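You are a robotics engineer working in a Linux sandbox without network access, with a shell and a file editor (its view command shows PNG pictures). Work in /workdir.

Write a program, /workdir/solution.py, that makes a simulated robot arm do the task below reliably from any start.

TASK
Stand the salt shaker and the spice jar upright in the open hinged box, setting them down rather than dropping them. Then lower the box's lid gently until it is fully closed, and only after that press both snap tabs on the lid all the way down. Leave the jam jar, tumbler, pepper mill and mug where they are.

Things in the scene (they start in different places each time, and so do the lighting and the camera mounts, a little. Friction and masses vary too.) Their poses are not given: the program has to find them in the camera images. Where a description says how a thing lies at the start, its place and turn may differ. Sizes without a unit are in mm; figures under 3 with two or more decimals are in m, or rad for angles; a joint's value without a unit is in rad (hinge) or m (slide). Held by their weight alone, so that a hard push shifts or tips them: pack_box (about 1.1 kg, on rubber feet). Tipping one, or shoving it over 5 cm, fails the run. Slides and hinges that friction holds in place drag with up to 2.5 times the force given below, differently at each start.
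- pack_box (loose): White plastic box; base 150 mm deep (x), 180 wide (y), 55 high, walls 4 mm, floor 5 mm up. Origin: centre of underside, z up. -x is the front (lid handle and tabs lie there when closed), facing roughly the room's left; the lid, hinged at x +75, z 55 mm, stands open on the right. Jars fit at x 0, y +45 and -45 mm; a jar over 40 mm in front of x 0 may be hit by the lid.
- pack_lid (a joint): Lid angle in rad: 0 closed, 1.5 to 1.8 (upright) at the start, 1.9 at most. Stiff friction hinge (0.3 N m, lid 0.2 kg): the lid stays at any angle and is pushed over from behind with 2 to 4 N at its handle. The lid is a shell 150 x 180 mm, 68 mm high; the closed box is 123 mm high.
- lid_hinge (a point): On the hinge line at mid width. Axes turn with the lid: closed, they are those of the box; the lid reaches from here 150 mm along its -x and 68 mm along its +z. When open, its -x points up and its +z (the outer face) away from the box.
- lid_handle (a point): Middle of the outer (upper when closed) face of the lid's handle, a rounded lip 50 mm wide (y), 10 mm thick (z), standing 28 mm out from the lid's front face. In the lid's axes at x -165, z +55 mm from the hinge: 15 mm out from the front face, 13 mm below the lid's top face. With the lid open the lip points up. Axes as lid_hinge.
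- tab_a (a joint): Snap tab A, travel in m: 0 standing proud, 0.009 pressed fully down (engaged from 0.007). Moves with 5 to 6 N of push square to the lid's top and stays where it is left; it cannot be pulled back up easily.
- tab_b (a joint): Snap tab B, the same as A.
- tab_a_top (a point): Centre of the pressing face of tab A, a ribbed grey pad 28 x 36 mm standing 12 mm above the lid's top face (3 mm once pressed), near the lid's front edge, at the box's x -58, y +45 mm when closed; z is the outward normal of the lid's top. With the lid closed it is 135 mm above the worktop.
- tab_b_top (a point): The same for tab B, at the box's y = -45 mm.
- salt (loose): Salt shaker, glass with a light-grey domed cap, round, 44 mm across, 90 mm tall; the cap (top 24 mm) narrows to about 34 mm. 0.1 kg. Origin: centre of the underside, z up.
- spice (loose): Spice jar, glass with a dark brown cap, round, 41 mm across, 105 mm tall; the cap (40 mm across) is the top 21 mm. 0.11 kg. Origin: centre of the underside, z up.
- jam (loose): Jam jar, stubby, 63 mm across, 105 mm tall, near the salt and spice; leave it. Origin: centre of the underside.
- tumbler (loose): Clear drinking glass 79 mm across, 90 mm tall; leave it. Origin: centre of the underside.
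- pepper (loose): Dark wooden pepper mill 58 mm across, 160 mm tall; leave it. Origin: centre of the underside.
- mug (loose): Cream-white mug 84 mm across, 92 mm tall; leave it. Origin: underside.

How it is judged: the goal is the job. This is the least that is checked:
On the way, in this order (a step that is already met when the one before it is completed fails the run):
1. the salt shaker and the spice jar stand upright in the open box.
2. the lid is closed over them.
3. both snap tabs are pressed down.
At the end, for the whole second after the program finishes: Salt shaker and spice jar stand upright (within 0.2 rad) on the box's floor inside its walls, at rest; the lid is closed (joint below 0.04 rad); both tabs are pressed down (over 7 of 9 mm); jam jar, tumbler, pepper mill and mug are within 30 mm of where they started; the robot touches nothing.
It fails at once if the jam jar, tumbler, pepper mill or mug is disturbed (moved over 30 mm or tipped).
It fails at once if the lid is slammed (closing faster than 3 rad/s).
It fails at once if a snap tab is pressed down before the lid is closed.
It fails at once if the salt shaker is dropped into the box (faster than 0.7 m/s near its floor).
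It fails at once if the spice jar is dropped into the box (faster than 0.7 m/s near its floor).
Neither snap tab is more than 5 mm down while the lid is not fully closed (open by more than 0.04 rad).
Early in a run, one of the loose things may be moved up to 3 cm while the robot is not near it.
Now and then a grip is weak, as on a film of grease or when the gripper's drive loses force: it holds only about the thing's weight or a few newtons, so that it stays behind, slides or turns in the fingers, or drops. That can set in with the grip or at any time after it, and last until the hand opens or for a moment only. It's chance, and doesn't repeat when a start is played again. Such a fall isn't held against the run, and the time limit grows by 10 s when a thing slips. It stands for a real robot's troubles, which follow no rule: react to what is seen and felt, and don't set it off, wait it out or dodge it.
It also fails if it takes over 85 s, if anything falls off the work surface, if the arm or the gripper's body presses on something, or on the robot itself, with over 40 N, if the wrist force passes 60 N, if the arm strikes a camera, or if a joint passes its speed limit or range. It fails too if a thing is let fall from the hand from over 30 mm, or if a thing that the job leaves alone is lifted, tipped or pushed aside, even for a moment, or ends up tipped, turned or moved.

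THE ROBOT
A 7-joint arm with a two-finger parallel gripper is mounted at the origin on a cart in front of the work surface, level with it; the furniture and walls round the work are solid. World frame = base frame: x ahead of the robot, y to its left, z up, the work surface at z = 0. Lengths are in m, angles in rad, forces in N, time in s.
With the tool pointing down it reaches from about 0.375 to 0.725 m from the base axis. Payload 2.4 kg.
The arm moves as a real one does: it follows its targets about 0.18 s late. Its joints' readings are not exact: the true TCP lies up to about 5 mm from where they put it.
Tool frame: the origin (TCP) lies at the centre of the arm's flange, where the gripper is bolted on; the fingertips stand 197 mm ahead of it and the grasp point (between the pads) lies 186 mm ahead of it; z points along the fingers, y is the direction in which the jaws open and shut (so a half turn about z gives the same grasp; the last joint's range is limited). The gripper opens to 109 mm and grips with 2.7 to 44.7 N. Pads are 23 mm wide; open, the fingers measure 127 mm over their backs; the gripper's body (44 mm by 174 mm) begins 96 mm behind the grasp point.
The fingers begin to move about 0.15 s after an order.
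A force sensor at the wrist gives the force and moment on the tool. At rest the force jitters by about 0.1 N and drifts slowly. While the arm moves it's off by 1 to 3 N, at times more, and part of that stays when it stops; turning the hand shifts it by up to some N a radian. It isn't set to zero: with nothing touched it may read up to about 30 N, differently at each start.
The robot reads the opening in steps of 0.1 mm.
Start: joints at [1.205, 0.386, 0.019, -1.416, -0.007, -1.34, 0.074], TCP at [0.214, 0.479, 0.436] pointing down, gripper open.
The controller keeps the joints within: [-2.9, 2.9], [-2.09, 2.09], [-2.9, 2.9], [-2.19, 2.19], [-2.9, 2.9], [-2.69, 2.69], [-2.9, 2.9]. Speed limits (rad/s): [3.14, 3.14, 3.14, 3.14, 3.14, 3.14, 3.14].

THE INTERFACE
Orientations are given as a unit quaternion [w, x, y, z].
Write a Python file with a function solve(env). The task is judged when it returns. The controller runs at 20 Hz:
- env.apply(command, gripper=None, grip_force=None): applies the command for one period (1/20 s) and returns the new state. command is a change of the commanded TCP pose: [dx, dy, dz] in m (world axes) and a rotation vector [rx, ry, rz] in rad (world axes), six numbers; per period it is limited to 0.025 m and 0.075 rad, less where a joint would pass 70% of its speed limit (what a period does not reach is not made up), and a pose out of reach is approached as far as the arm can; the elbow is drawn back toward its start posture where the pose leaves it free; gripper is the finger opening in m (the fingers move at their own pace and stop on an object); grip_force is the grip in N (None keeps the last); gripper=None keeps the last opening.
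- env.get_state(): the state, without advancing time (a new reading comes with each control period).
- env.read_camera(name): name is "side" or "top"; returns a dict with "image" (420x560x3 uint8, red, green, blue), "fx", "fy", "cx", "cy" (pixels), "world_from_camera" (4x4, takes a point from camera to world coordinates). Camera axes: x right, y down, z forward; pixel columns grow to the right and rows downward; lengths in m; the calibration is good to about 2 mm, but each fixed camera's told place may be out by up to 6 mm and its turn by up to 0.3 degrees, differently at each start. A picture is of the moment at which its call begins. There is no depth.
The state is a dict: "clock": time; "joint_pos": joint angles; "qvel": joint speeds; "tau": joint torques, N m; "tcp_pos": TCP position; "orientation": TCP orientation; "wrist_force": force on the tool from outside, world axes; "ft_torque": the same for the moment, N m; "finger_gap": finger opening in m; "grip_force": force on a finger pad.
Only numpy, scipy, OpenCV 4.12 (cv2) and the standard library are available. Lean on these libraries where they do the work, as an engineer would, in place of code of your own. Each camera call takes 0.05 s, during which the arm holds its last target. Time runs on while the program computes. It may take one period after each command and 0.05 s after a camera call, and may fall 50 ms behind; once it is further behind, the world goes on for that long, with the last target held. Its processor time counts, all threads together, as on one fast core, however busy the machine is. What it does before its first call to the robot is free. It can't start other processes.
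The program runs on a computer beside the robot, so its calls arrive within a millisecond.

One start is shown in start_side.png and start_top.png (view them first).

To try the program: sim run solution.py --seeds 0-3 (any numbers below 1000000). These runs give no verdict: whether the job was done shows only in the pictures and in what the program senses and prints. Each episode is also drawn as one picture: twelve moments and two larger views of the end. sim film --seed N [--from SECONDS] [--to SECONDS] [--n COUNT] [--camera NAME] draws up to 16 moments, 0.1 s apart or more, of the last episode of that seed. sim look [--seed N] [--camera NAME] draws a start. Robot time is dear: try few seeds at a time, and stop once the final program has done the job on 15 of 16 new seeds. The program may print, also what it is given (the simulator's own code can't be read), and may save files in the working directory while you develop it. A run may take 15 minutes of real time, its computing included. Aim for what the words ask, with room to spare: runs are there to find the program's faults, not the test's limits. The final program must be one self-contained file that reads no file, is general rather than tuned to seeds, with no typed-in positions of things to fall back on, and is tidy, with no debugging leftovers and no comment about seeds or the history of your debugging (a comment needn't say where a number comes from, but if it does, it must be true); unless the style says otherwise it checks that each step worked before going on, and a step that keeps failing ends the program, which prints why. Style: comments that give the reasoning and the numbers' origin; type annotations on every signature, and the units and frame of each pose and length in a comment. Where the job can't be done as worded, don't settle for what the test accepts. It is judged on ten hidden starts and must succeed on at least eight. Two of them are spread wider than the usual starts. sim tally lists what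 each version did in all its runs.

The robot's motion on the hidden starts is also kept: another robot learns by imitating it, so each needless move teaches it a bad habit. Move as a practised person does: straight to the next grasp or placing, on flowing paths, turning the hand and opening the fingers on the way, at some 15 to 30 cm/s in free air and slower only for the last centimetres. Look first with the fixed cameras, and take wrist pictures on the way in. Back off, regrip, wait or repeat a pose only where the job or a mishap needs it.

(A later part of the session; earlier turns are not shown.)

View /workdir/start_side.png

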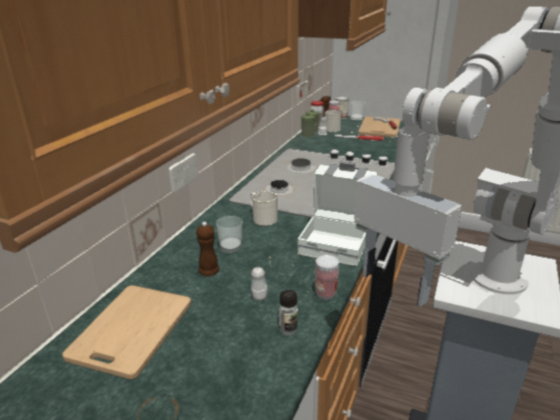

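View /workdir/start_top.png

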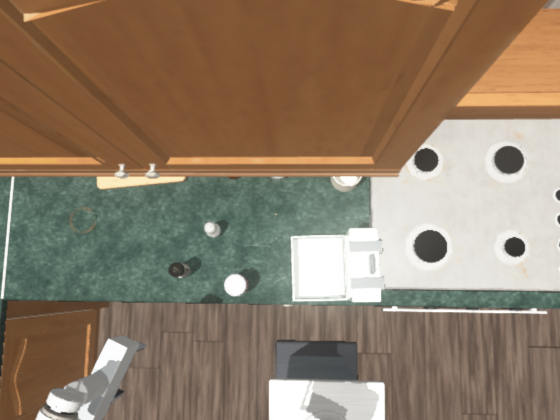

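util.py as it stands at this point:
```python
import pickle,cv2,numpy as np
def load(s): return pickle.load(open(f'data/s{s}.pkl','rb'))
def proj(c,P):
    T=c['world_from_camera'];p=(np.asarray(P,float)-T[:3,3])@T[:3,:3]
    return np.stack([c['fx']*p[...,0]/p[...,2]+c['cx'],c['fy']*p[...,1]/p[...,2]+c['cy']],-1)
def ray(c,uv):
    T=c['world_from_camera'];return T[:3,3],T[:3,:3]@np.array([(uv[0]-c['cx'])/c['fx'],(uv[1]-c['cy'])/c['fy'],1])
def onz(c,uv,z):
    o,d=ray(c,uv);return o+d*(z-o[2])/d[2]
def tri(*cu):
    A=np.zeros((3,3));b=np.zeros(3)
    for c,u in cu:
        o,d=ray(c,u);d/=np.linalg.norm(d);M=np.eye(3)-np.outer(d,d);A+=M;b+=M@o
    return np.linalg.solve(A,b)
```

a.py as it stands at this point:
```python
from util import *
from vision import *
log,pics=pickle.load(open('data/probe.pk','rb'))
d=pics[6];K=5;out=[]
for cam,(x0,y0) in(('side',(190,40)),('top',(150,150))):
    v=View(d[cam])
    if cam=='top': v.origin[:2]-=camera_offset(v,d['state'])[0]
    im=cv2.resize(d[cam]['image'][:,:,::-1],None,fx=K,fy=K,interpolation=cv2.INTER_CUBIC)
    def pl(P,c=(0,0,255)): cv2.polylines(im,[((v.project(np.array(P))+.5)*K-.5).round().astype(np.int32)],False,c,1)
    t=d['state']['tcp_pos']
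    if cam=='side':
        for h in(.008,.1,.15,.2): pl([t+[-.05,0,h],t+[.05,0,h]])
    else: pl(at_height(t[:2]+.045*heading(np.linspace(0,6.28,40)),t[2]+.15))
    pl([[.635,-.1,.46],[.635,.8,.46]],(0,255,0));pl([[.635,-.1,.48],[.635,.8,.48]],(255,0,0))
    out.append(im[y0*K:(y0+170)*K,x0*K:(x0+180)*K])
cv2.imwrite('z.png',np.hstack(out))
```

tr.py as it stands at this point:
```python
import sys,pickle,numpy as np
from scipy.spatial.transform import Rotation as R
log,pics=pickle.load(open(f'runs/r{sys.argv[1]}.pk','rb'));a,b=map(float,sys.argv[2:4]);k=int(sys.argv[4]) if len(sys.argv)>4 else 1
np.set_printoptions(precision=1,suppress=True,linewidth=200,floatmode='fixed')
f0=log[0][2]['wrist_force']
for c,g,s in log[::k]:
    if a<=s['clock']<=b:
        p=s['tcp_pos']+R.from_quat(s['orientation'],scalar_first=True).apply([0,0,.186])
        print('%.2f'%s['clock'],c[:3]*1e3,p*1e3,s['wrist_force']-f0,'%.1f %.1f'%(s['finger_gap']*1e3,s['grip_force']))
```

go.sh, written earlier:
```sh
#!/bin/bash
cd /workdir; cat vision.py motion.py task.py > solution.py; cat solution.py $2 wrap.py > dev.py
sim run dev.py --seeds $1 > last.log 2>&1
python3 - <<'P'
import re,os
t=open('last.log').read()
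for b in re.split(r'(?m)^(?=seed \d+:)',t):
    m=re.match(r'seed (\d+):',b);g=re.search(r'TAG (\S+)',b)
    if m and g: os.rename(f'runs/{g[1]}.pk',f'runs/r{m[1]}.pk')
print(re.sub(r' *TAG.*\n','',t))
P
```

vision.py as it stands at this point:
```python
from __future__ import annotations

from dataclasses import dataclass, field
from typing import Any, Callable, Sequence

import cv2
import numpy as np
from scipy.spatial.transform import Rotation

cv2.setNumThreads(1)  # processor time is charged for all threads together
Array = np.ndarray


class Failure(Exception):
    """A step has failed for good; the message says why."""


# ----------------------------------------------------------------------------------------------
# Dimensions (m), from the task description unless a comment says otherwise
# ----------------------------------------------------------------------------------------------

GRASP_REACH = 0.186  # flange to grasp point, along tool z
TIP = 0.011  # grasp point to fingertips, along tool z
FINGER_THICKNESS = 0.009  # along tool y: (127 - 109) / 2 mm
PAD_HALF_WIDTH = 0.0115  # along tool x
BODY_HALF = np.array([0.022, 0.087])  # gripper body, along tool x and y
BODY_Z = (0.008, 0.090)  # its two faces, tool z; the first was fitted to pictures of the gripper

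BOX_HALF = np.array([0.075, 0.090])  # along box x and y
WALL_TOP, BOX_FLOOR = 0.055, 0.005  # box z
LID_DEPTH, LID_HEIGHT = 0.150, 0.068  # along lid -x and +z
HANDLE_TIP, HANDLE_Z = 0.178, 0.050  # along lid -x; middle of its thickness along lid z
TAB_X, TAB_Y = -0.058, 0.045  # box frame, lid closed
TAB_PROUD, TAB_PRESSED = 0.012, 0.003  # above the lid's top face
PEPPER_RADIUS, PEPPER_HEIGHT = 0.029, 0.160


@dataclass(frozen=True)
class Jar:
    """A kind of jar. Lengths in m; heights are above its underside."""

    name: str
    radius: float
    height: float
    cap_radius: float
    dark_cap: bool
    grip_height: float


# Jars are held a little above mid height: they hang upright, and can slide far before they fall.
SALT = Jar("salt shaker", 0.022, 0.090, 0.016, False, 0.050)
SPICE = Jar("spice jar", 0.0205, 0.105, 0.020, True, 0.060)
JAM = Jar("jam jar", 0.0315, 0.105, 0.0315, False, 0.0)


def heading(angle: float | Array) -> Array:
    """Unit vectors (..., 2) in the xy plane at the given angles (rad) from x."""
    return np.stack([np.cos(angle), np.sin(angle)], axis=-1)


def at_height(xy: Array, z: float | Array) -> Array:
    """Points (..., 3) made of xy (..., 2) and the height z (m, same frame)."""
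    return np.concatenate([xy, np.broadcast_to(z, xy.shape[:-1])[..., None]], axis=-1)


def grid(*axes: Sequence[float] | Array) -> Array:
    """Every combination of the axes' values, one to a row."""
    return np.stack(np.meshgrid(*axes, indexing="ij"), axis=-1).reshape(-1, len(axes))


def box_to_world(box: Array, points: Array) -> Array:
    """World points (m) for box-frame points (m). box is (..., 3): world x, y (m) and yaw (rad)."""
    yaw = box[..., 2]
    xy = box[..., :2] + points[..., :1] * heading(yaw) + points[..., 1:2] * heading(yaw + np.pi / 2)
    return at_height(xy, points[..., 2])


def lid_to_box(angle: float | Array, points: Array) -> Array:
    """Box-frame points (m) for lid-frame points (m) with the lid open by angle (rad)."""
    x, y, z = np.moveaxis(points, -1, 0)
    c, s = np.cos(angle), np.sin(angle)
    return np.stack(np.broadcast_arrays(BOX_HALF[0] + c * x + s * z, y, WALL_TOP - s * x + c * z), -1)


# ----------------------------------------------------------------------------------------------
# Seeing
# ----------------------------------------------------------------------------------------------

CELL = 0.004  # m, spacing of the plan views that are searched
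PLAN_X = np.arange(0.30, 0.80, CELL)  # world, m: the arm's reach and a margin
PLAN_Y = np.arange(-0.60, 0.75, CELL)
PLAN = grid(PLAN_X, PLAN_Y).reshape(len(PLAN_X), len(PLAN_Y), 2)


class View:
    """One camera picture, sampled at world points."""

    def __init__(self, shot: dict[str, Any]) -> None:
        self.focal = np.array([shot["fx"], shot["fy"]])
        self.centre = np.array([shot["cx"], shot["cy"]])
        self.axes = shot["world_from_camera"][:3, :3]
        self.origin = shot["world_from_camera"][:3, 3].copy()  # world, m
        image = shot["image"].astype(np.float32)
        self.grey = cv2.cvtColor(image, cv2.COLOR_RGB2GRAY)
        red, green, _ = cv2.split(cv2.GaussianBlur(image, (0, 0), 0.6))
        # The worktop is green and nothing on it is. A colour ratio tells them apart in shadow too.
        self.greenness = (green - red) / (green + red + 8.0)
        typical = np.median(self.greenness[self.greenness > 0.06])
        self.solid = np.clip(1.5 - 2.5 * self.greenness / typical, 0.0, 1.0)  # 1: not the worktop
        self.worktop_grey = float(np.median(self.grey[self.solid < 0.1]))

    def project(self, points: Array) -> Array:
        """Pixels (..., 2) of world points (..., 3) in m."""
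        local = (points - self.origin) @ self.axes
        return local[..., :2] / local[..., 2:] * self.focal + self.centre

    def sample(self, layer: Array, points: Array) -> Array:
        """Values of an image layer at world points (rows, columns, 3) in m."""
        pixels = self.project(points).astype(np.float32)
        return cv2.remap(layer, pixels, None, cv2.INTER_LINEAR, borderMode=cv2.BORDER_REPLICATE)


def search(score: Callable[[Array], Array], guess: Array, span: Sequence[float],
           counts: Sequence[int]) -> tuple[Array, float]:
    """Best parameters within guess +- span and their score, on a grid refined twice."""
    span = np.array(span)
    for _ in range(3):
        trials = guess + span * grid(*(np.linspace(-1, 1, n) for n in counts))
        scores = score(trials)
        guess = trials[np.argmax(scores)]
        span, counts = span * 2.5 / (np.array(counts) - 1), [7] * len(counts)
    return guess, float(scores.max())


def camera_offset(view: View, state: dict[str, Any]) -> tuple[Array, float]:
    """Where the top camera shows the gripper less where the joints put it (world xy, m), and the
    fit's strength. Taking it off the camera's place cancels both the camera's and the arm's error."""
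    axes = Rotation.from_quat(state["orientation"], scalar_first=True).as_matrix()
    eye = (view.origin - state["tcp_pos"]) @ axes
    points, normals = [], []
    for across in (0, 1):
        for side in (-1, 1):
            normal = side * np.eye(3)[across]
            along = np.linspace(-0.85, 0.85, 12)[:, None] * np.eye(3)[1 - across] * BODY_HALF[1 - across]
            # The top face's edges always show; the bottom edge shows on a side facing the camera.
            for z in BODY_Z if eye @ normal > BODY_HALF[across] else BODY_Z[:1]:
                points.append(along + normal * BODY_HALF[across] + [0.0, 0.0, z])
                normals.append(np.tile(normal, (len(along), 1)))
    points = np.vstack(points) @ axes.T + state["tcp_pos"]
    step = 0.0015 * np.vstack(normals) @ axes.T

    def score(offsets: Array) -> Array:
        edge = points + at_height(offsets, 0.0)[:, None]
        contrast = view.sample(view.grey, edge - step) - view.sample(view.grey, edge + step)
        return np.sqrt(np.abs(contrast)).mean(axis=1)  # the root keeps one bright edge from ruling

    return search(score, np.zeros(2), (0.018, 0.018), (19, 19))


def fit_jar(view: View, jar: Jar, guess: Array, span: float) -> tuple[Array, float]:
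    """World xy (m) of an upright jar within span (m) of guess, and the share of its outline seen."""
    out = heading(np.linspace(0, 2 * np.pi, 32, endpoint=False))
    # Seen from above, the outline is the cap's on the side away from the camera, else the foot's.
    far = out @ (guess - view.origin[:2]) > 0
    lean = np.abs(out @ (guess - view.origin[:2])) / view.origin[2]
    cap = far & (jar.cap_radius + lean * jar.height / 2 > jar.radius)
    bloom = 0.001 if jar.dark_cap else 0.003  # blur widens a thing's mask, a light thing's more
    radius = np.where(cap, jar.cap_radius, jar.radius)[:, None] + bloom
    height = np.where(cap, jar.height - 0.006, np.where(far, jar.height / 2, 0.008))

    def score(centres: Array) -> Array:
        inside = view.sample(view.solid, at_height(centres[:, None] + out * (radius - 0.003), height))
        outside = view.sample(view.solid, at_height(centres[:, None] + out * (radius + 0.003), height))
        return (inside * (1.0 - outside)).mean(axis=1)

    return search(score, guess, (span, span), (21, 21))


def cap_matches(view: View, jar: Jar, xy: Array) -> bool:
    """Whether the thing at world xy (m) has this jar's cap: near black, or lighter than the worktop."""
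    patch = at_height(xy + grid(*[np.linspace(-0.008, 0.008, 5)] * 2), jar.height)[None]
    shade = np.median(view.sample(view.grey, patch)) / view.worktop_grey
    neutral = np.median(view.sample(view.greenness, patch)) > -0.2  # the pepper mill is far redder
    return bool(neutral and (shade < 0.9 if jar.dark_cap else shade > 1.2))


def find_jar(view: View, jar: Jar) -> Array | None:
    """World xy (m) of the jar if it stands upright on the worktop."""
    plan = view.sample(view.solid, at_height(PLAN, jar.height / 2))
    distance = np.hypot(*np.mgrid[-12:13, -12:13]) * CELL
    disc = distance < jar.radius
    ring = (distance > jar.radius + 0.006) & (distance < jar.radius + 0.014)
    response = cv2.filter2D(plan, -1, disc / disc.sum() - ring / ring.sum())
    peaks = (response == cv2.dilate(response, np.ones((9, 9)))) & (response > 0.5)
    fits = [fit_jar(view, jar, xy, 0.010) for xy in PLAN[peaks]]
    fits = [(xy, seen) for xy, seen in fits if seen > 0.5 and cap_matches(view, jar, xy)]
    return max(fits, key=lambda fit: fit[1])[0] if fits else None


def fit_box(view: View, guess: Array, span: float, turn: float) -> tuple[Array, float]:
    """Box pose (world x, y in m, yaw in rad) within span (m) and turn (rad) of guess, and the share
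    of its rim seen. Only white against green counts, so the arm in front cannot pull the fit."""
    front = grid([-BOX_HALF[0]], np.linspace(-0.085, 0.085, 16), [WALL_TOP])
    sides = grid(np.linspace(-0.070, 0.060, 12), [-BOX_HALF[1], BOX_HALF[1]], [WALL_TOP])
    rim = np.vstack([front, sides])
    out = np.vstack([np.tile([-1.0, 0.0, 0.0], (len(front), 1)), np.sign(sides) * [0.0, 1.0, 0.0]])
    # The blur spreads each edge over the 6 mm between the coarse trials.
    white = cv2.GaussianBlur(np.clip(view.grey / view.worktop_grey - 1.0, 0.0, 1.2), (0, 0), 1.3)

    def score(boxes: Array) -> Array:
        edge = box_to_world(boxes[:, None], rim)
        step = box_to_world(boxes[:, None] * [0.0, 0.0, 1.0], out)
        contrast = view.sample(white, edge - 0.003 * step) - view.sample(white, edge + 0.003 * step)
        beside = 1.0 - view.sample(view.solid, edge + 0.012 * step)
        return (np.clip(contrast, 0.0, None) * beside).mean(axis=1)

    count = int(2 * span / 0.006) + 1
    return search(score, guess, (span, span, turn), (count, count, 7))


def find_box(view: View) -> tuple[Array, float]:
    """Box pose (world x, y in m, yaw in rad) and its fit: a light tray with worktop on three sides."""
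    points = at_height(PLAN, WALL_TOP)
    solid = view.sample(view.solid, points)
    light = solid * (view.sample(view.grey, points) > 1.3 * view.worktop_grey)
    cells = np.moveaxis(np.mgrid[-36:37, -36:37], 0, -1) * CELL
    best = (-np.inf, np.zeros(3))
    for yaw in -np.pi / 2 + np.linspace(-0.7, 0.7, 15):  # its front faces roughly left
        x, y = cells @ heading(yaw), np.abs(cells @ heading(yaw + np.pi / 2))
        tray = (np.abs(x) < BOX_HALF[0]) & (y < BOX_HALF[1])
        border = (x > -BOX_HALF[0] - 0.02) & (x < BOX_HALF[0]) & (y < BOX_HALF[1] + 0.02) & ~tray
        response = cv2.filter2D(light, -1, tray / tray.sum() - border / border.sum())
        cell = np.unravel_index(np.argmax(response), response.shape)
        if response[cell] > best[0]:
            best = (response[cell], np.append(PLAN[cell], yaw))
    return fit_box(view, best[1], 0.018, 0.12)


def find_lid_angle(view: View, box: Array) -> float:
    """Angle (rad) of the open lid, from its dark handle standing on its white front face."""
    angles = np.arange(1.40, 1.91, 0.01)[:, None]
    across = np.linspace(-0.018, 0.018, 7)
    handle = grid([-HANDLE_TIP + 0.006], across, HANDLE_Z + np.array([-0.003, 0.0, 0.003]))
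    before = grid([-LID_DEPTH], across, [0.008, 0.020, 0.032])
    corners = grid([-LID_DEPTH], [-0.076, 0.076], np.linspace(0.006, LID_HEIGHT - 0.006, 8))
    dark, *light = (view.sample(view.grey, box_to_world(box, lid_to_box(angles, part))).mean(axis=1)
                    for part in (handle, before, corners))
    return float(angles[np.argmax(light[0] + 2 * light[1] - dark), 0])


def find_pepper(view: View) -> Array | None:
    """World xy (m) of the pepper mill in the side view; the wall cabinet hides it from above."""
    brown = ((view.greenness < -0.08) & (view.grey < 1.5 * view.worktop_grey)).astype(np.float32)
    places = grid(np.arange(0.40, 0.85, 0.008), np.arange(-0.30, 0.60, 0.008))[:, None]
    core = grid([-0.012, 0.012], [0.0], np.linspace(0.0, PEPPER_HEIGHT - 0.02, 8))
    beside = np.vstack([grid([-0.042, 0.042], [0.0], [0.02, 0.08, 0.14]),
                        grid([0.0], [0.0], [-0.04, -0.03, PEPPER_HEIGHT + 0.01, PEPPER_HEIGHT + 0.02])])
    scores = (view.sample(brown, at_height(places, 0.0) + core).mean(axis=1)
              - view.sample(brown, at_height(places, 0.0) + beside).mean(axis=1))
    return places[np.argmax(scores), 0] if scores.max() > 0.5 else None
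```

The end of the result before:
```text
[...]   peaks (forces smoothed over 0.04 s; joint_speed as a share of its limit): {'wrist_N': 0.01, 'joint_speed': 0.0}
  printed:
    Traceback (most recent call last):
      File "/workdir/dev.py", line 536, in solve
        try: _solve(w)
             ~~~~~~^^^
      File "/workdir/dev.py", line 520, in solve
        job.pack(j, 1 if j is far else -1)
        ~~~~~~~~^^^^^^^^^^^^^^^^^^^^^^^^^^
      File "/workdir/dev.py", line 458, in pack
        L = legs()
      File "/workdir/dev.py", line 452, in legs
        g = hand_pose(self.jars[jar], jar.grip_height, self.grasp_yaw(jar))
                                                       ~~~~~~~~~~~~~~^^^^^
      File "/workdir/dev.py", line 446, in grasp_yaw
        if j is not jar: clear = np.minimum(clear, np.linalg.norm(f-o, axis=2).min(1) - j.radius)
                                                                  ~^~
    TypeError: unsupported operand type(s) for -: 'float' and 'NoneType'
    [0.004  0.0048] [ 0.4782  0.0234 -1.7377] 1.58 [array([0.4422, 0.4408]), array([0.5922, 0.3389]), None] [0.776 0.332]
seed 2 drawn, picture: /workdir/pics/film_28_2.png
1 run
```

```bash
cd /workdir; cat > a.py <<'E'
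from util import *
from vision import *
for j in (SALT,SPICE,JAM):
  W=[]
  for s in range(24):
    v=View(load(s)['top']);xy=find_jar(v,j)
    if xy is None: continue
    t=xy-v.origin[:2];t=np.array([t[1],-t[0]])/np.linalg.norm(t)
    z=dict(zip((SALT,SPICE,JAM),(.04,.095,.1)))[j]
    W.append(v.sample(v.solid,at_height(xy+np.arange(-.042,.042,.0005)[:,None]*t,z)[None]).sum()*.25)
  print(j.name,len(W),np.round(W,1))
E
python3 a.py
```

```text
salt shaker 6 [21.  21.  21.3 20.8 21.4 21.7]
spice jar 24 [19.6 20.2 18.9 19.6 18.8 19.9 18.8 19.5 19.7 19.6 19.  19.6 19.2 18.6
 20.4 19.8 19.1 21.5 19.6 18.7 20.8 19.8 19.9 19.6]
jam jar 3 [31.3 31.9 31.5]
```

```bash
cd /workdir; python3 - <<'E'
s=open('vision.py').read()
s=s.replace("""    bloom = 0.001 if jar.dark_cap else 0.003  # blur widens a thing's mask, a light thing's more
    radius = np.where(cap, jar.cap_radius, jar.radius)[:, None] + bloom
""","""    radius = np.where(cap, jar.cap_radius, jar.radius)[:, None] - 0.001
""").replace("0.105, 0.0315, False","0.105, 0.031, False").replace("radius - 0.003","radius - 0.0035").replace("radius + 0.003)","radius + 0.0035)")
open('vision.py','w').write(s)
E
python3 tv.py | head -24 | cut -c1-100; ./go.sh 2
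```

```text
0 [4.3 5.2] 5.0 [0.43  0.446] [0.419 0.266] [0.547 0.332] [0.99, 0.97, 0.99] [ 0.477  0.011 -1.771] 
1 [-4.5  9.2] 5.5 [0.42  0.196] [0.578 0.291] [0.438 0.348] [0.98, 0.97, 0.99] [ 0.506  0.08  -1.387
2 [4.  4.8] 5.3 [0.439 0.442] [0.592 0.339] [0.465 0.284] [0.93, 0.96, 0.98] [ 0.478  0.023 -1.738] 
3 [-1.2 -0.8] 4.7 [0.574 0.352] [0.476 0.402] [0.423 0.276] [0.94, 0.99, 0.99] [ 0.486  0.051 -1.541
4 [-2.5  4.8] 5.2 [0.451 0.246] [0.565 0.359] [0.418 0.385] [0.98, 0.99, 0.98] [ 0.486 -0.002 -1.741
5 [1.2 2. ] 5.5 [0.416 0.441] [0.416 0.214] [0.535 0.358] [0.98, 0.98, 0.99] [ 0.518  0.056 -1.661] 
6 [-1.7  1.2] 6.4 [0.481 0.37 ] [0.583 0.28 ] [0.48  0.226] [0.98, 0.98, 0.97] [ 0.526  0.05  -1.618
7 [-1.2  1.2] 5.0 [0.504 0.296] [0.44  0.437] [0.435 0.235] [0.98, 0.99, 0.97] [ 0.491  0.086 -1.671
8 [-0.5  2. ] 5.0 [0.447 0.437] [0.555 0.265] [0.447 0.261] [0.97, 0.96, 0.99] [ 0.486  0.071 -1.461
9 [7.7 6. ] 5.8 [0.403 0.246] [0.456 0.356] [0.544 0.341] [0.99, 0.96, 0.99] [ 0.503  0.01  -1.454] 
10 [0.  4.8] 5.3 [0.449 0.444] [0.528 0.285] [0.442 0.213] [0.98, 0.97, 0.95] [ 0.486  0.003 -1.711]
11 [-7.5  2. ] 5.2 [0.512 0.369] [0.418 0.309] [0.447 0.429] [0.95, 0.96, 0.98] [ 0.485 -0.009 -1.75
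12 [0.5 6.8] 5.9 [0.407 0.206] [0.563 0.323] [0.472 0.385] [0.99, 0.98, 0.96] [ 0.528  0.072 -1.701]
13 [2. 6.] 5.0 [0.42 0.29] [0.471 0.408] [0.58  0.347] [0.98, 0.98, 0.99] [ 0.514  0.028 -1.671] 0.4
14 [-4.   8.8] 5.0 [0.469 0.414] [0.495 0.295] [0.407 0.285] [0.98, 0.9, 0.96] [ 0.511  0.026 -1.424
15 [-1.2  6.5] 5.4 [0.408 0.4  ] [0.479 0.191] [0.529 0.307] [0.97, 0.95, 0.97] [ 0.529  0.046 -1.74
16 [-4.  -0.8] 5.4 [0.479 0.286] [0.563 0.34 ] [0.424 0.421] [0.98, 0.98, 0.99] [ 0.501 -0.008 -1.63
17 [-5.5  5.7] 5.2 [0.51  0.348] [0.464 0.228] [0.401 0.365] [0.99, 0.95, 0.97] [ 0.498  0.016 -1.62
18 [2.8 6. ] 4.5 [0.512 0.358] [0.463 0.276] [0.422 0.404] [0.99, 0.96, 0.99] [ 0.506  0.05  -1.738]
19 [2.  7.7] 4.7 [0.421 0.299] [0.536 0.282] [0.426 0.42 ] [0.97, 0.97, 0.99] [ 0.51   0.038 -1.747]
20 [-3.7 -1.7] 4.9 [0.469 0.352] [0.601 0.287] [0.418 0.227] [0.85, 0.85, 0.97] [ 0.494  0.032 -1.56
21 [ 2.5 10. ] 5.0 [0.523 0.28 ] [0.414 0.338] [0.448 0.227] [0.98, 0.97, 0.98] [ 0.505 -0.002 -1.72
22 [-2.   2.5] 5.2 [0.43  0.413] [0.444 0.272] [0.574 0.303] [0.99, 0.95, 0.96] [ 0.522  0.046 -1.51
23 [2.3 0.8] 5.1 [0.536 0.352] [0.467 0.243] [0.414 0.385] [0.92, 0.95, 0.98] [ 0.483  0.063 -1.724]
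seed 2: ran (24.29 s, 0.34 s of it while the program computed)
  peaks (forces smoothed over 0.04 s; joint_speed as a share of its limit): {'wrist_N': 33.09, 'joint_speed': 0.27}
  printed:
    [0.004  0.0048] [ 0.4782  0.0234 -1.7377] 1.58 [array([0.4388, 0.4422]), array([0.5924, 0.3388]), array([0.4652, 0.2842])] [0.776 0.332]
    look 0.94 off [4.3 5.2] 5.8 box [-1.  1.  0.] 0.56 salt [0. 0.] 0.93 spic [0. 0.] 0.96 jam  [0. 0.] 0.98 
    look 2.39 off [8.3 6.3] 5.5 box [10. 27.  0.] 0.56 salt [ 0. -2.] 0.59 spic [0. 0.] 0.97 jam  [1. 1.] 0.93 
    grip 2.8417 0.03675 [0.0011 0.0005 0.0015]
    set 6.3417 True 0.03675 [ 0.0013  0.     -0.    ]
    look 6.44 off [ 19.7 -15.2] 4.3 box [2. 1. 3.] 0.36 spic [0. 0.] 0.96 jam  [-1. -1.] 0.98 
    look 7.84 off [8.  2.8] 5.0 box [-2. -1. -6.] 0.5 spic [0. 0.] 0.96 jam  [0. 1.] 0.46 
    look 9.19 off [7.2 4.3] 4.7 box [ 2. -1.  6.] 0.52 spic [-1. -1.] 0.49 jam  [ 1. -1.] 0.59 
    grip 9.5917 0.040375 [0.0012 0.0005 0.0015]
    set 12.7917 True 0.040375 [ 0.0014 -0.0005 -0.    ]
    look 12.89 off [9.2 1.2] 4.2 box [-2.  2. 17.] 0.2 jam  [0. 0.] 0.98 
    lid 18.0417 True [ 0.0032  0.0061 -0.0022]
    tab 19.8917 True 0.0024444236744015357
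    tab 22.0417 True 0.0028039898396140794
seed 2 drawn, picture: /workdir/pics/film_29_2.png
1 run
```

View /workdir/pics/film_29_2.png

```bash
cd /workdir; python3 tr.py 2 2.2 3.5; echo; python3 tr.py 2 5.5 7.2; echo; python3 tr.py 2 14.6 17.4 2;python3 tr.py 2 17.4 22.6
```

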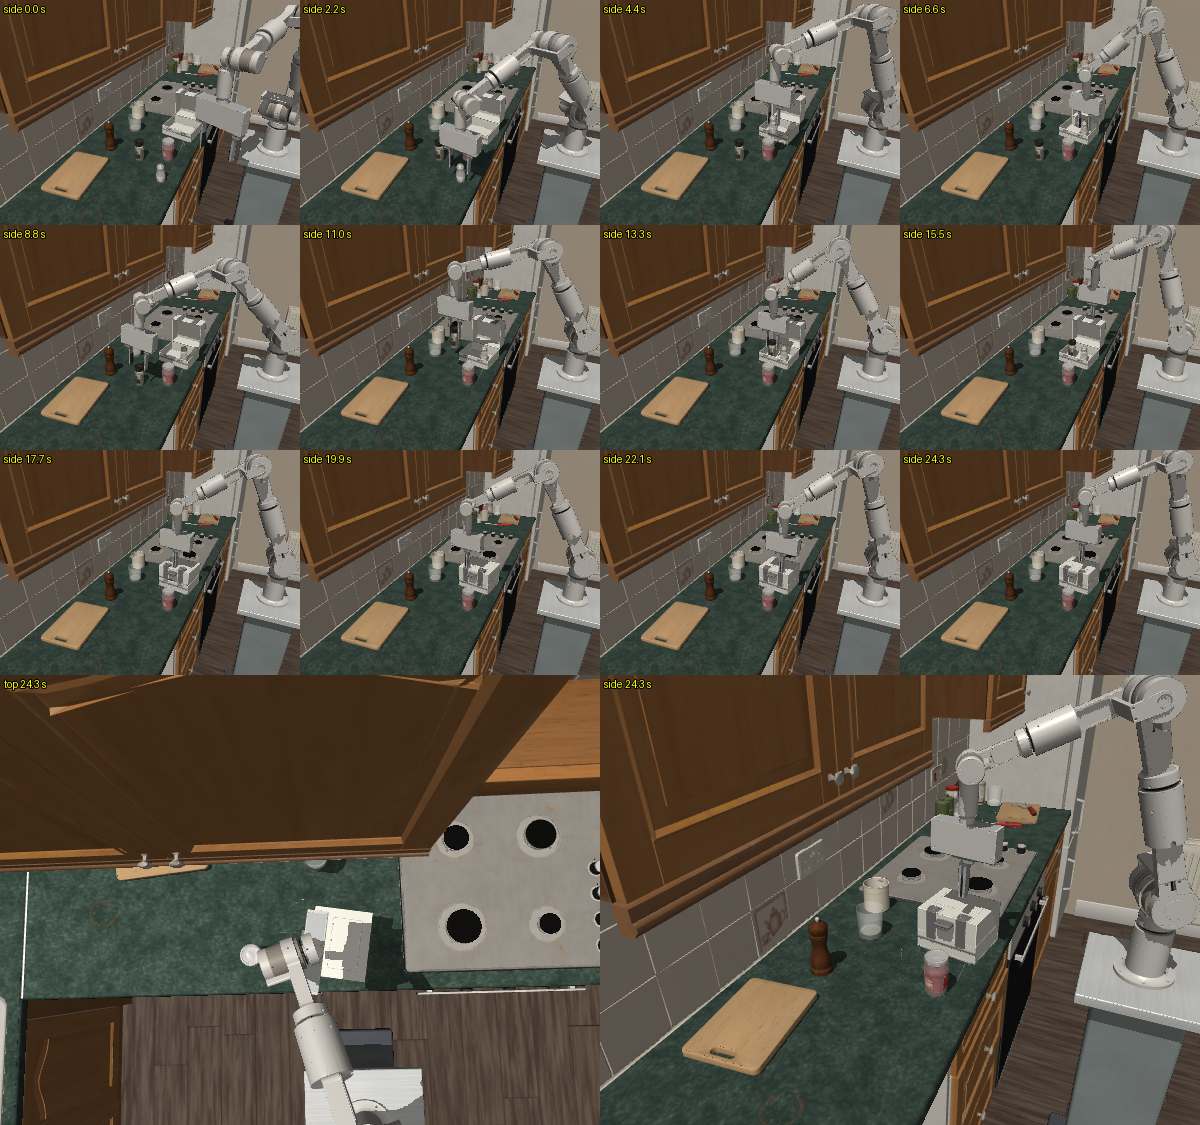

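```text
2.24 [ 0.0  0.0 -0.4] [441.1 441.7  63.8] [-0.4  1.0 -0.4] 76.0 0.0
2.29 [0.0 0.0 0.0] [441.2 441.4  59.3] [ 0.8  0.8 -0.9] 76.0 0.0
2.34 [0.0 0.0 0.0] [441.3 441.3  56.4] [ 0.1  0.6 -0.2] 76.0 0.0
2.39 [0.0 0.0 0.0] [441.2 441.5  54.5] [-0.0  0.6 -0.3] 76.0 0.0
2.49 [0.0 0.0 0.0] [440.9 441.9  52.8] [ 0.1  0.6 -0.3] 76.0 0.0
2.54 [0.0 0.0 0.0] [440.7 442.1  52.3] [ 0.2  0.6 -0.2] 72.8 0.0
2.59 [0.0 0.0 0.0] [440.5 442.2  52.0] [ 0.3  0.6 -0.2] 66.9 0.0
2.64 [0.0 0.0 0.0] [440.4 442.3  51.8] [ 0.2  0.5 -0.2] 60.1 0.0
2.69 [0.0 0.0 0.0] [440.3 442.4  51.7] [ 0.2  0.6 -0.0] 52.9 0.0
2.74 [0.0 0.0 0.0] [440.2 442.4  51.6] [ 0.7  0.7 -0.0] 45.6 0.6
2.79 [0.0 0.0 0.0] [440.0 442.6  51.5] [ 0.4  0.7 -0.3] 38.2 0.1
2.84 [0.0 0.0 0.0] [440.0 442.6  51.5] [ 0.5  0.3 -0.0] 36.8 19.8
2.89 [0.0 0.0 1.1] [440.0 442.6  51.4] [0.0 0.6 0.3] 36.8 19.8
2.94 [0.0 0.0 3.4] [440.0 442.6  51.4] [0.2 0.6 0.2] 36.8 19.8
2.99 [0.0 0.0 5.6] [440.0 442.6  51.4] [0.5 0.5 0.5] 36.8 19.8
3.04 [0.0 0.0 7.9] [439.8 442.4  51.5] [ 1.3  1.2 -1.0] 36.8 19.7
3.09 [ 0.0  0.0 10.1] [438.4 440.7  53.4] [ 0.5  0.9 -2.2] 36.8 19.7
3.14 [ 0.0  0.0 11.0] [437.9 439.7  58.3] [-0.2 -0.4 -1.8] 36.8 19.7
3.19 [ 0.0  0.0 11.0] [438.8 440.3  66.0] [-0.1  0.3 -1.4] 36.8 19.7
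3.24 [ 0.0  0.0 11.0] [439.6 440.9  75.1] [ 0.7 -0.7 -1.6] 36.8 19.7
3.29 [ 0.0  0.0 11.0] [439.9 441.8  84.9] [ 0.6 -0.1 -1.7] 36.8 19.7
3.34 [ 0.0  0.0 11.0] [440.1 442.3  95.1] [ 1.4  0.1 -0.0] 36.8 19.7
3.39 [ 0.0  0.0 11.0] [439.9 442.4 105.7] [ 0.1  0.3 -0.2] 36.8 19.7
3.44 [ 0.0  0.0 11.0] [439.8 442.5 116.5] [-0.2  1.0 -0.1] 36.8 19.7
3.49 [ 0.0 -0.2 11.0] [439.6 442.4 127.3] [-0.5  0.7 -0.8] 36.8 19.7

5.54 [ 0.0  0.0 -8.1] [454.1  61.3 111.6] [-1.1  0.5 -0.3] 36.8 19.7
5.59 [ 0.0  0.0 -5.8] [454.2  61.0 102.7] [-0.7  1.7 -0.7] 36.8 19.7
5.64 [ 0.0  0.0 -3.6] [454.1  60.7  94.3] [ 0.3  1.3 -1.4] 36.8 19.7
5.69 [ 0.0  0.0 -1.6] [454.0  60.6  87.0] [ 0.7  0.7 -1.7] 36.8 19.7
5.74 [ 0.0  0.0 -1.3] [453.8  60.6  81.1] [ 0.7  0.1 -1.0] 36.8 19.7
5.79 [ 0.0  0.0 -1.3] [453.8  60.7  76.7] [ 0.4  0.9 -1.5] 36.8 19.7
5.84 [ 0.0  0.0 -1.3] [453.8  60.9  73.2] [ 0.1  0.6 -0.6] 36.8 19.7
5.89 [ 0.0  0.0 -1.3] [453.7  61.1  70.5] [ 0.4 -0.0 -0.8] 36.8 19.7
5.94 [ 0.0  0.0 -1.3] [453.6  61.3  68.3] [-0.2  0.4 -1.0] 36.8 19.7
5.99 [ 0.0  0.0 -1.3] [453.5  61.5  66.5] [ 0.1  0.6 -1.0] 36.8 19.7
6.04 [ 0.0  0.0 -1.3] [453.4  61.6  64.8] [ 0.1  1.1 -0.7] 36.8 19.7
6.09 [ 0.0  0.0 -1.3] [453.4  61.7  63.2] [-0.3  0.7 -0.8] 36.8 19.7
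6.14 [ 0.0  0.0 -1.3] [453.3  61.8  61.7] [-0.1  0.6 -0.9] 36.8 19.7
6.19 [ 0.0  0.0 -1.3] [453.2  61.8  60.3] [ 0.0  0.6 -0.7] 36.8 19.7
6.24 [ 0.0  0.0 -1.3] [453.2  61.9  58.9] [ 0.1  0.3 -0.9] 36.8 19.7
6.29 [ 0.0  0.0 -1.3] [453.2  61.9  57.6] [ 0.3  0.4 -0.8] 36.8 19.7
6.34 [ 0.0  0.0 -1.3] [453.1  61.8  56.4] [-1.0 -0.1  8.8] 36.8 20.5
6.39 [1.3 0.0 5.8] [453.2  61.8  56.3] [-3.0  0.6 16.6] 36.8 21.1
6.44 [0.0 0.0 0.0] [453.2  61.9  56.3] [-3.2  0.0 16.4] 36.8 21.0
6.54 [0.0 0.0 0.0] [453.3  62.7  55.8] [ 0.7  1.1 -1.2] 39.9 0.0
6.59 [0.0 0.0 0.0] [453.3  62.7  56.0] [ 0.3  0.1 -0.0] 45.8 0.0
6.64 [0.0 0.0 0.0] [452.8  62.7  56.1] [-0.1  0.3  0.2] 52.0 0.0
6.69 [0.0 0.0 1.1] [452.5  62.6  56.1] [-0.1  0.6 -0.3] 54.6 0.0
6.74 [0.0 0.0 3.4] [452.8  62.5  56.3] [ 0.6  0.6 -0.3] 55.5 0.0
6.79 [0.0 0.0 5.6] [452.9  62.3  56.8] [ 0.7  0.9 -0.7] 55.9 0.0
6.84 [0.0 0.0 7.9] [452.8  62.1  58.5] [ 0.8  0.7 -0.4] 56.0 0.0
6.89 [0.0 0.0 9.8] [453.0  61.8  62.1] [0.6 0.5 0.1] 56.0 0.0
6.94 [ 0.0  0.0 10.0] [453.3  61.6  67.5] [ 0.7  0.9 -0.1] 56.0 0.0
6.99 [ 0.0  0.0 10.0] [453.7  61.3  74.5] [ 0.4 -0.2 -0.3] 56.0 0.0
7.04 [ 0.0  0.0 10.0] [454.0  61.4  82.7] [ 0.2  1.6 -0.5] 56.0 0.0
7.09 [ 0.0  0.0 10.0] [454.2  61.6  91.6] [ 0.2  0.7 -0.1] 56.0 0.0
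7.14 [ 0.3  0.7 10.2] [454.3  61.7 100.9] [2.2 0.6 0.6] 56.0 0.0
7.19 [ 1.4  2.8 10.0] [454.5  61.6 110.6] [ 0.8  0.5 -0.2] 56.0 0.0

14.69 [-0.2 -1.3 -9.5] [ 465.1 -108.5  269.9] [ 0.5 -1.0  1.7] 0.5 0.0
14.79 [ 0.0  0.0 -9.0] [ 463.2 -118.7  255.6] [-0.7 -0.2  0.7] 0.5 0.0
14.89 [ 0.0  0.0 -9.0] [ 463.5 -120.8  238.5] [0.4 1.1 0.0] 0.5 0.0
14.99 [ 0.0  0.0 -6.9] [ 463.0 -122.7  220.8] [-0.8 -0.0  0.0] 0.5 0.0
15.09 [ 0.3  1.5 -1.8] [ 462.5 -124.0  204.4] [-1.1  1.3 -0.2] 0.5 0.0
15.19 [0.5 2.8 2.0] [ 462.2 -123.5  193.2] [ 0.2  1.3 -1.1] 0.5 0.0
15.29 [0.5 2.9 1.9] [ 462.3 -120.3  189.4] [-0.2  0.3  0.1] 0.5 0.0
15.39 [0.5 3.0 1.7] [ 463.4 -114.8  189.0] [-0.0  0.2  0.3] 0.5 0.0
15.49 [0.5 3.2 1.6] [ 463.7 -108.8  190.2] [-0.1  0.6  0.5] 0.5 0.0
15.59 [0.9 5.2 2.3] [ 463.1 -102.2  193.4] [-0.7  0.4  0.3] 0.5 0.0
15.69 [1.0 6.1 2.0] [464.7 -95.9 197.6] [ 0.1 -0.2 -1.9] 0.5 1.1
15.79 [1.0 6.2 1.5] [465.3 -91.6 202.4] [-1.0 -5.8  0.6] 0.5 2.9
15.89 [1.1 6.3 0.9] [467.4 -79.4 206.4] [-0.6 -4.5 -0.4] 0.5 2.5
15.99 [1.1 6.4 0.3] [469.5 -66.9 209.1] [-1.4 -5.3 -0.8] 0.5 2.4
16.09 [ 1.1  6.4 -0.3] [471.5 -54.5 211.1] [-2.2 -3.4  2.0] 0.5 2.8
16.19 [ 1.1  6.4 -0.8] [473.7 -41.8 212.2] [-2.6 -4.2  3.8] 0.5 3.1
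16.29 [ 1.0  6.3 -1.4] [475.8 -28.6 212.5] [-1.5 -3.5  1.7] 0.5 2.4
16.39 [ 1.0  6.1 -2.0] [478.1 -14.8 211.2] [-2.4 -4.1  3.0] 0.5 2.5
16.49 [ 1.0  5.9 -2.5] [480.7   0.2 208.2] [-3.8 -3.4  4.2] 0.5 2.8
16.59 [ 0.9  5.7 -3.1] [483.3  14.2 204.1] [-4.8 -2.5  3.4] 0.5 2.2
16.69 [ 0.9  5.4 -3.6] [485.6  26.5 199.1] [-5.7 -1.4  2.8] 0.5 2.2
16.79 [ 0.8  5.0 -4.0] [487.7  38.2 193.0] [-4.9 -1.8  3.0] 0.5 2.0
16.89 [ 0.8  4.7 -4.5] [489.7  49.5 185.8] [-4.8 -2.1  4.1] 0.5 1.9
16.99 [ 0.7  4.2 -4.9] [491.5  60.4 177.3] [-3.3 -1.3  2.6] 0.5 1.9
17.09 [ 0.7  4.0 -3.4] [493.4  70.8 167.7] [-2.6 -0.5  2.4] 0.5 1.5
17.19 [ 0.5  3.3 -2.0] [494.6  78.6 158.9] [-3.3 -1.6  2.2] 0.5 1.4
17.29 [ 0.1  0.5 -1.9] [496.2  84.2 152.5] [-1.7 -0.9  2.2] 0.5 1.3
17.39 [ 0.0  0.0 -1.3] [497.3  88.4 147.8] [-1.0 -1.1  2.0] 0.5 1.2
17.44 [ 0.0  0.0 -1.3] [497.5  89.6 145.8] [-1.0 -1.5  1.2] 0.5 1.2
17.49 [ 0.0  0.0 -1.3] [497.6  90.6 144.2] [-0.5 -1.5  1.9] 0.5 1.3
17.54 [ 0.0  0.0 -1.3] [497.8  91.4 142.8] [-0.1 -0.4  2.8] 0.5 1.4
17.59 [ 0.0  0.0 -1.3] [497.8  92.2 141.4] [ 0.8 -0.5  3.0] 0.5 1.5
17.64 [ 0.0  0.0 -1.3] [497.9  92.9 140.1] [ 0.2 -0.6  3.3] 0.5 1.5
17.69 [ 0.0  0.0 -1.3] [498.0  93.5 138.8] [0.0 0.8 3.8] 0.5 1.9
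17.74 [ 0.0  0.0 -1.3] [498.1  94.3 137.6] [0.1 0.3 3.5] 0.5 1.9
17.79 [ 0.0  0.0 -1.3] [498.2  95.0 136.3] [0.8 0.2 3.3] 0.5 1.7
17.84 [ 0.0  0.0 -1.3] [498.3  95.6 135.1] [1.8 1.6 4.2] 0.5 1.9
17.89 [ 0.0  0.0 -1.3] [498.4  96.1 134.0] [1.6 3.5 5.1] 0.5 2.6
17.94 [ 0.0  0.0 -1.3] [498.5  96.7 132.9] [1.7 4.8 6.3] 0.5 3.2
17.99 [ 0.0  0.0 -1.3] [498.6  97.2 131.9] [ 1.0  5.9 12.5] 0.5 7.0
18.04 [ 0.0  0.0 -1.3] [498.6  97.2 131.8] [-1.1  5.2 18.7] 0.5 9.4
18.09 [3.2 6.1 7.7] [498.6  97.2 131.7] [-0.8  5.7 22.6] 0.5 11.3
18.14 [0.0 0.0 1.1] [498.6  97.3 131.7] [-0.4  4.0 18.7] 0.5 9.3
18.19 [0.0 0.0 3.4] [498.6  97.4 131.9] [ 0.6  1.4 10.5] 0.5 5.2
18.24 [0.0 0.0 5.5] [498.6  97.4 132.0] [1.9 0.6 1.6] 0.5 0.7
18.29 [0.0 0.0 6.0] [496.8  97.2 132.9] [ 0.6  0.5 -0.1] 0.5 0.0
18.34 [0.1 0.0 6.0] [495.8  97.3 134.9] [ 1.0  0.3 -1.2] 0.5 0.0
18.39 [1.8 0.1 5.6] [496.6  97.4 138.9] [ 0.2 -0.2 -1.0] 0.5 0.0
18.44 [4.2 0.3 3.4] [497.5  97.4 144.3] [0.1 1.1 0.4] 0.5 0.0
18.49 [5.9 0.4 1.0] [499.2  97.8 150.0] [ 0.3  1.0 -0.5] 0.5 0.0
18.54 [6.0 0.4 0.0] [502.1  98.4 155.1] [-0.3  1.6 -0.5] 0.5 0.0
18.59 [6.0 0.4 0.0] [506.1  98.5 159.7] [-0.7  0.6 -0.0] 0.5 0.0
18.64 [6.0 0.4 0.0] [511.0  98.8 162.8] [0.4 0.9 0.8] 0.5 0.0
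18.69 [6.0 0.4 0.0] [516.0  99.1 164.4] [0.7 0.1 1.1] 0.5 0.0
18.74 [ 5.1  0.3 -1.3] [521.4  99.5 165.3] [0.8 1.7 0.1] 0.5 0.0
18.79 [ 2.5  0.2 -3.6] [527.0  99.8 165.6] [0.6 1.3 0.8] 0.5 0.0
18.84 [ 0.4  0.0 -4.1] [532.5 100.2 165.1] [ 1.2  0.8 -0.0] 0.5 0.0
18.89 [ 0.0  0.0 -4.0] [537.7 100.5 163.4] [ 2.5  1.3 -0.4] 0.5 0.0
18.94 [ 0.0  0.0 -3.2] [539.9 100.2 160.6] [0.5 1.2 0.0] 0.5 0.0
18.99 [ 0.0  0.0 -1.5] [541.5  99.6 157.2] [ 0.9  1.2 -0.6] 0.5 0.0
19.04 [ 0.0  0.0 -1.3] [542.7  99.0 154.3] [-0.0  0.5 -0.6] 0.5 0.0
19.09 [ 0.0  0.0 -1.3] [544.0  98.3 152.2] [ 0.2 -0.1 -0.7] 0.5 0.0
19.14 [ 0.0  0.0 -1.3] [544.8  98.7 150.2] [ 0.3  0.7 -0.2] 0.5 0.0
19.19 [ 0.0  0.0 -1.2] [545.1  99.2 148.2] [ 0.2  0.9 -0.0] 0.5 0.0
19.24 [ 0.0  0.0 -1.2] [544.9  99.5 146.5] [-0.0  0.2  0.4] 0.5 0.0
19.29 [ 0.0  0.0 -1.3] [544.5  99.7 144.9] [0.3 0.4 0.0] 0.5 0.0
19.34 [ 0.0  0.0 -1.3] [544.2  99.8 143.7] [0.6 1.0 7.7] 0.5 4.3
19.39 [ 0.0  0.0 -1.2] [544.2  99.8 143.5] [-1.0  0.1 10.0] 0.5 4.9
19.44 [ 0.0  0.0 -1.2] [544.2  99.8 142.7] [-1.3  0.1  9.6] 0.5 4.9
19.49 [ 0.0  0.0 -1.3] [544.2  99.8 141.5] [-1.7  0.2  9.5] 0.5 4.9
19.54 [ 0.0  0.0 -1.3] [544.2  99.8 140.3] [-1.6  0.5  9.7] 0.5 4.9
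19.59 [ 0.0  0.0 -1.2] [544.2  99.8 139.1] [-2.2 -0.0  9.6] 0.5 4.9
19.64 [ 0.0  0.0 -1.2] [544.2  99.8 137.9] [-1.7  0.0  9.6] 0.5 4.9
19.69 [ 0.0  0.0 -1.3] [544.2  99.8 136.6] [-2.0 -0.1  9.6] 0.5 4.9
19.74 [ 0.0  0.0 -1.3] [544.2  99.8 135.3] [-2.1  0.3  9.8] 0.5 4.9
19.79 [ 0.0  0.0 -1.2] [544.3  99.8 134.5] [-2.7  0.8 16.6] 0.5 8.2
19.84 [ 0.0  0.0 -1.2] [544.3  99.9 134.3] [-4.2 -0.1 21.4] 0.5 10.7
19.89 [ 0.0  0.0 -0.6] [544.4  99.9 134.2] [-5.9  0.1 25.5] 0.5 12.9
19.94 [ 1.8 -0.1 10.1] [544.4 100.0 134.1] [-6.8  0.6 29.3] 0.5 14.7
19.99 [0.0 0.0 1.1] [544.4  99.9 134.1] [-6.0  0.1 26.1] 0.5 13.1
20.04 [0.0 0.0 3.4] [544.3  99.9 134.4] [-3.6 -0.3 14.9] 0.5 7.4
20.09 [0.0 0.0 5.5] [544.2  99.8 134.7] [-0.8 -0.5  3.6] 0.5 1.7
20.14 [0.0 0.0 6.0] [544.1  99.5 135.3] [ 0.6  1.0 -0.8] 0.5 0.0
20.19 [-0.5  0.1  6.0] [543.7  98.8 137.5] [ 0.4  0.9 -0.7] 0.5 0.0
20.24 [-2.7  0.4  4.9] [543.6  98.6 141.6] [ 0.5  0.7 -0.9] 0.5 0.0
20.29 [-5.1  0.8  2.4] [543.7  99.2 146.9] [ 0.1  0.1 -0.3] 0.5 0.0
20.34 [-5.9  1.0  0.3] [544.1  99.5 152.2] [2.3 0.1 0.1] 0.5 0.0
20.39 [-5.9  1.0  0.0] [541.4  99.9 157.1] [ 0.6  0.5 -0.0] 0.5 0.0
20.44 [-5.9  1.0  0.0] [538.8 101.4 160.7] [0.4 0.8 1.1] 0.5 0.0
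20.49 [-5.9  1.0  0.0] [533.8 102.5 162.8] [0.1 1.5 0.1] 0.5 0.0
20.54 [-5.9  1.0  0.0] [528.0 103.3 163.8] [ 0.3  0.7 -0.8] 0.5 0.0
20.59 [-5.9  1.0  0.0] [522.1 104.2 164.5] [ 0.4  0.9 -0.4] 0.5 0.0
20.64 [-5.9  1.0  0.0] [516.1 105.2 164.8] [0.2 1.4 0.1] 0.5 0.0
20.69 [-5.9  1.0  0.0] [510.0 106.1 165.1] [ 1.1  1.4 -1.0] 0.5 0.0
20.74 [-5.9  1.0  0.0] [503.8 107.0 165.2] [0.4 1.0 0.6] 0.5 0.0
20.79 [-5.9  1.0  0.0] [497.9 108.0 165.3] [ 0.4  1.6 -0.1] 0.5 0.0
20.84 [-5.9  1.0  0.0] [492.0 109.0 165.4] [-0.2  0.3 -0.0] 0.5 0.0
20.89 [-5.9  1.0  0.0] [486.1 110.0 165.4] [ 0.1 -0.1 -0.2] 0.5 0.0
20.94 [-5.8  1.0 -0.2] [480.2 111.0 165.5] [-0.0 -0.2 -0.0] 0.5 0.0
20.99 [-3.9  0.6 -2.3] [474.3 111.9 165.4] [ 0.3  0.4 -0.1] 0.5 0.0
21.04 [-1.4  0.2 -4.1] [468.7 113.0 165.2] [-0.1  1.5  1.2] 0.5 0.0
21.09 [-0.1  0.0 -4.0] [463.9 114.3 164.1] [0.0 0.7 0.5] 0.5 0.0
21.14 [ 0.0  0.0 -3.9] [460.2 116.1 161.9] [-0.6 -0.0  0.2] 0.5 0.0
21.19 [ 0.0  0.0 -2.4] [457.8 117.1 158.9] [-0.7  0.9  0.0] 0.5 0.0
21.24 [ 0.0  0.0 -1.6] [456.5 116.6 156.2] [-0.7  1.3 -0.2] 0.5 0.0
21.29 [ 0.0  0.0 -1.3] [455.9 116.2 153.9] [0.2 1.0 0.2] 0.5 0.0
21.34 [ 0.0  0.0 -1.3] [455.6 115.9 151.5] [0.1 0.7 0.0] 0.5 0.0
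21.39 [ 0.0  0.0 -1.2] [455.3 115.7 149.4] [ 0.2  0.6 -0.3] 0.5 0.0
21.44 [ 0.0  0.0 -1.2] [455.2 115.4 147.5] [ 0.1  0.3 -0.3] 0.5 0.0
21.49 [ 0.0  0.0 -1.3] [455.2 115.2 145.7] [ 0.4  0.3 -0.2] 0.5 0.0
21.54 [ 0.0  0.0 -1.3] [455.2 115.1 144.1] [0.2 0.8 1.9] 0.5 1.8
21.59 [ 0.0  0.0 -1.2] [455.2 115.1 143.4] [-1.9  0.4  7.7] 0.5 3.6
21.64 [ 0.0  0.0 -1.2] [455.2 115.1 142.2] [-1.9  0.8  7.3] 0.5 3.6
21.69 [ 0.0  0.0 -1.2] [455.2 115.1 141.0] [-2.0  0.7  7.7] 0.5 3.6
21.74 [ 0.0  0.0 -1.3] [455.2 115.1 139.7] [-1.9  0.8  7.5] 0.5 3.6
21.79 [ 0.0  0.0 -1.3] [455.2 115.1 138.5] [-1.9  0.6  7.2] 0.5 3.6
21.84 [ 0.0  0.0 -1.2] [455.2 115.1 137.2] [-1.2  0.2  7.0] 0.5 3.6
21.89 [ 0.0  0.0 -1.2] [455.2 115.1 135.9] [-1.2  0.2  7.8] 0.5 3.6
21.94 [ 0.0  0.0 -1.3] [455.2 115.1 134.9] [-2.7  0.9 15.4] 0.5 8.1
21.99 [ 0.0  0.0 -1.3] [455.2 115.1 134.7] [-4.6  0.8 21.5] 0.5 10.7
22.04 [ 0.0  0.0 -1.2] [455.2 115.2 134.6] [-6.7  0.8 27.7] 0.5 14.0
22.09 [1.5 0.5 9.4] [455.3 115.2 134.4] [-8.1  0.6 33.7] 0.5 16.9
22.14 [0.0 0.0 1.1] [455.3 115.2 134.4] [-8.1  0.9 31.2] 0.5 15.6
22.19 [0.0 0.0 3.4] [455.2 115.2 134.6] [-5.4  0.6 19.7] 0.5 9.8
22.24 [0.0 0.0 5.6] [455.2 115.1 134.9] [-1.8  0.2  7.5] 0.5 3.9
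22.29 [0.0 0.0 7.9] [455.1 115.1 135.5] [ 0.2  0.7 -0.8] 0.5 0.0
22.34 [0.0 0.0 9.8] [454.8 114.9 138.4] [ 0.6  0.6 -0.6] 0.5 0.0
22.39 [ 0.0  0.0 10.0] [454.5 114.6 143.8] [ 0.8 -0.2 -0.1] 0.5 0.0
22.44 [0.0 0.0 8.9] [454.8 114.5 150.9] [-0.8  0.1 -0.6] 0.5 0.0
22.49 [0.0 0.0 6.6] [455.2 114.4 159.0] [ 0.0  0.9 -0.4] 0.5 0.0
22.54 [0.0 0.0 4.4] [455.6 114.4 167.3] [ 0.2 -0.1  0.1] 0.5 0.0
22.59 [0.0 0.0 1.9] [455.8 114.4 174.9] [ 0.5 -0.5  0.3] 0.5 0.0
```

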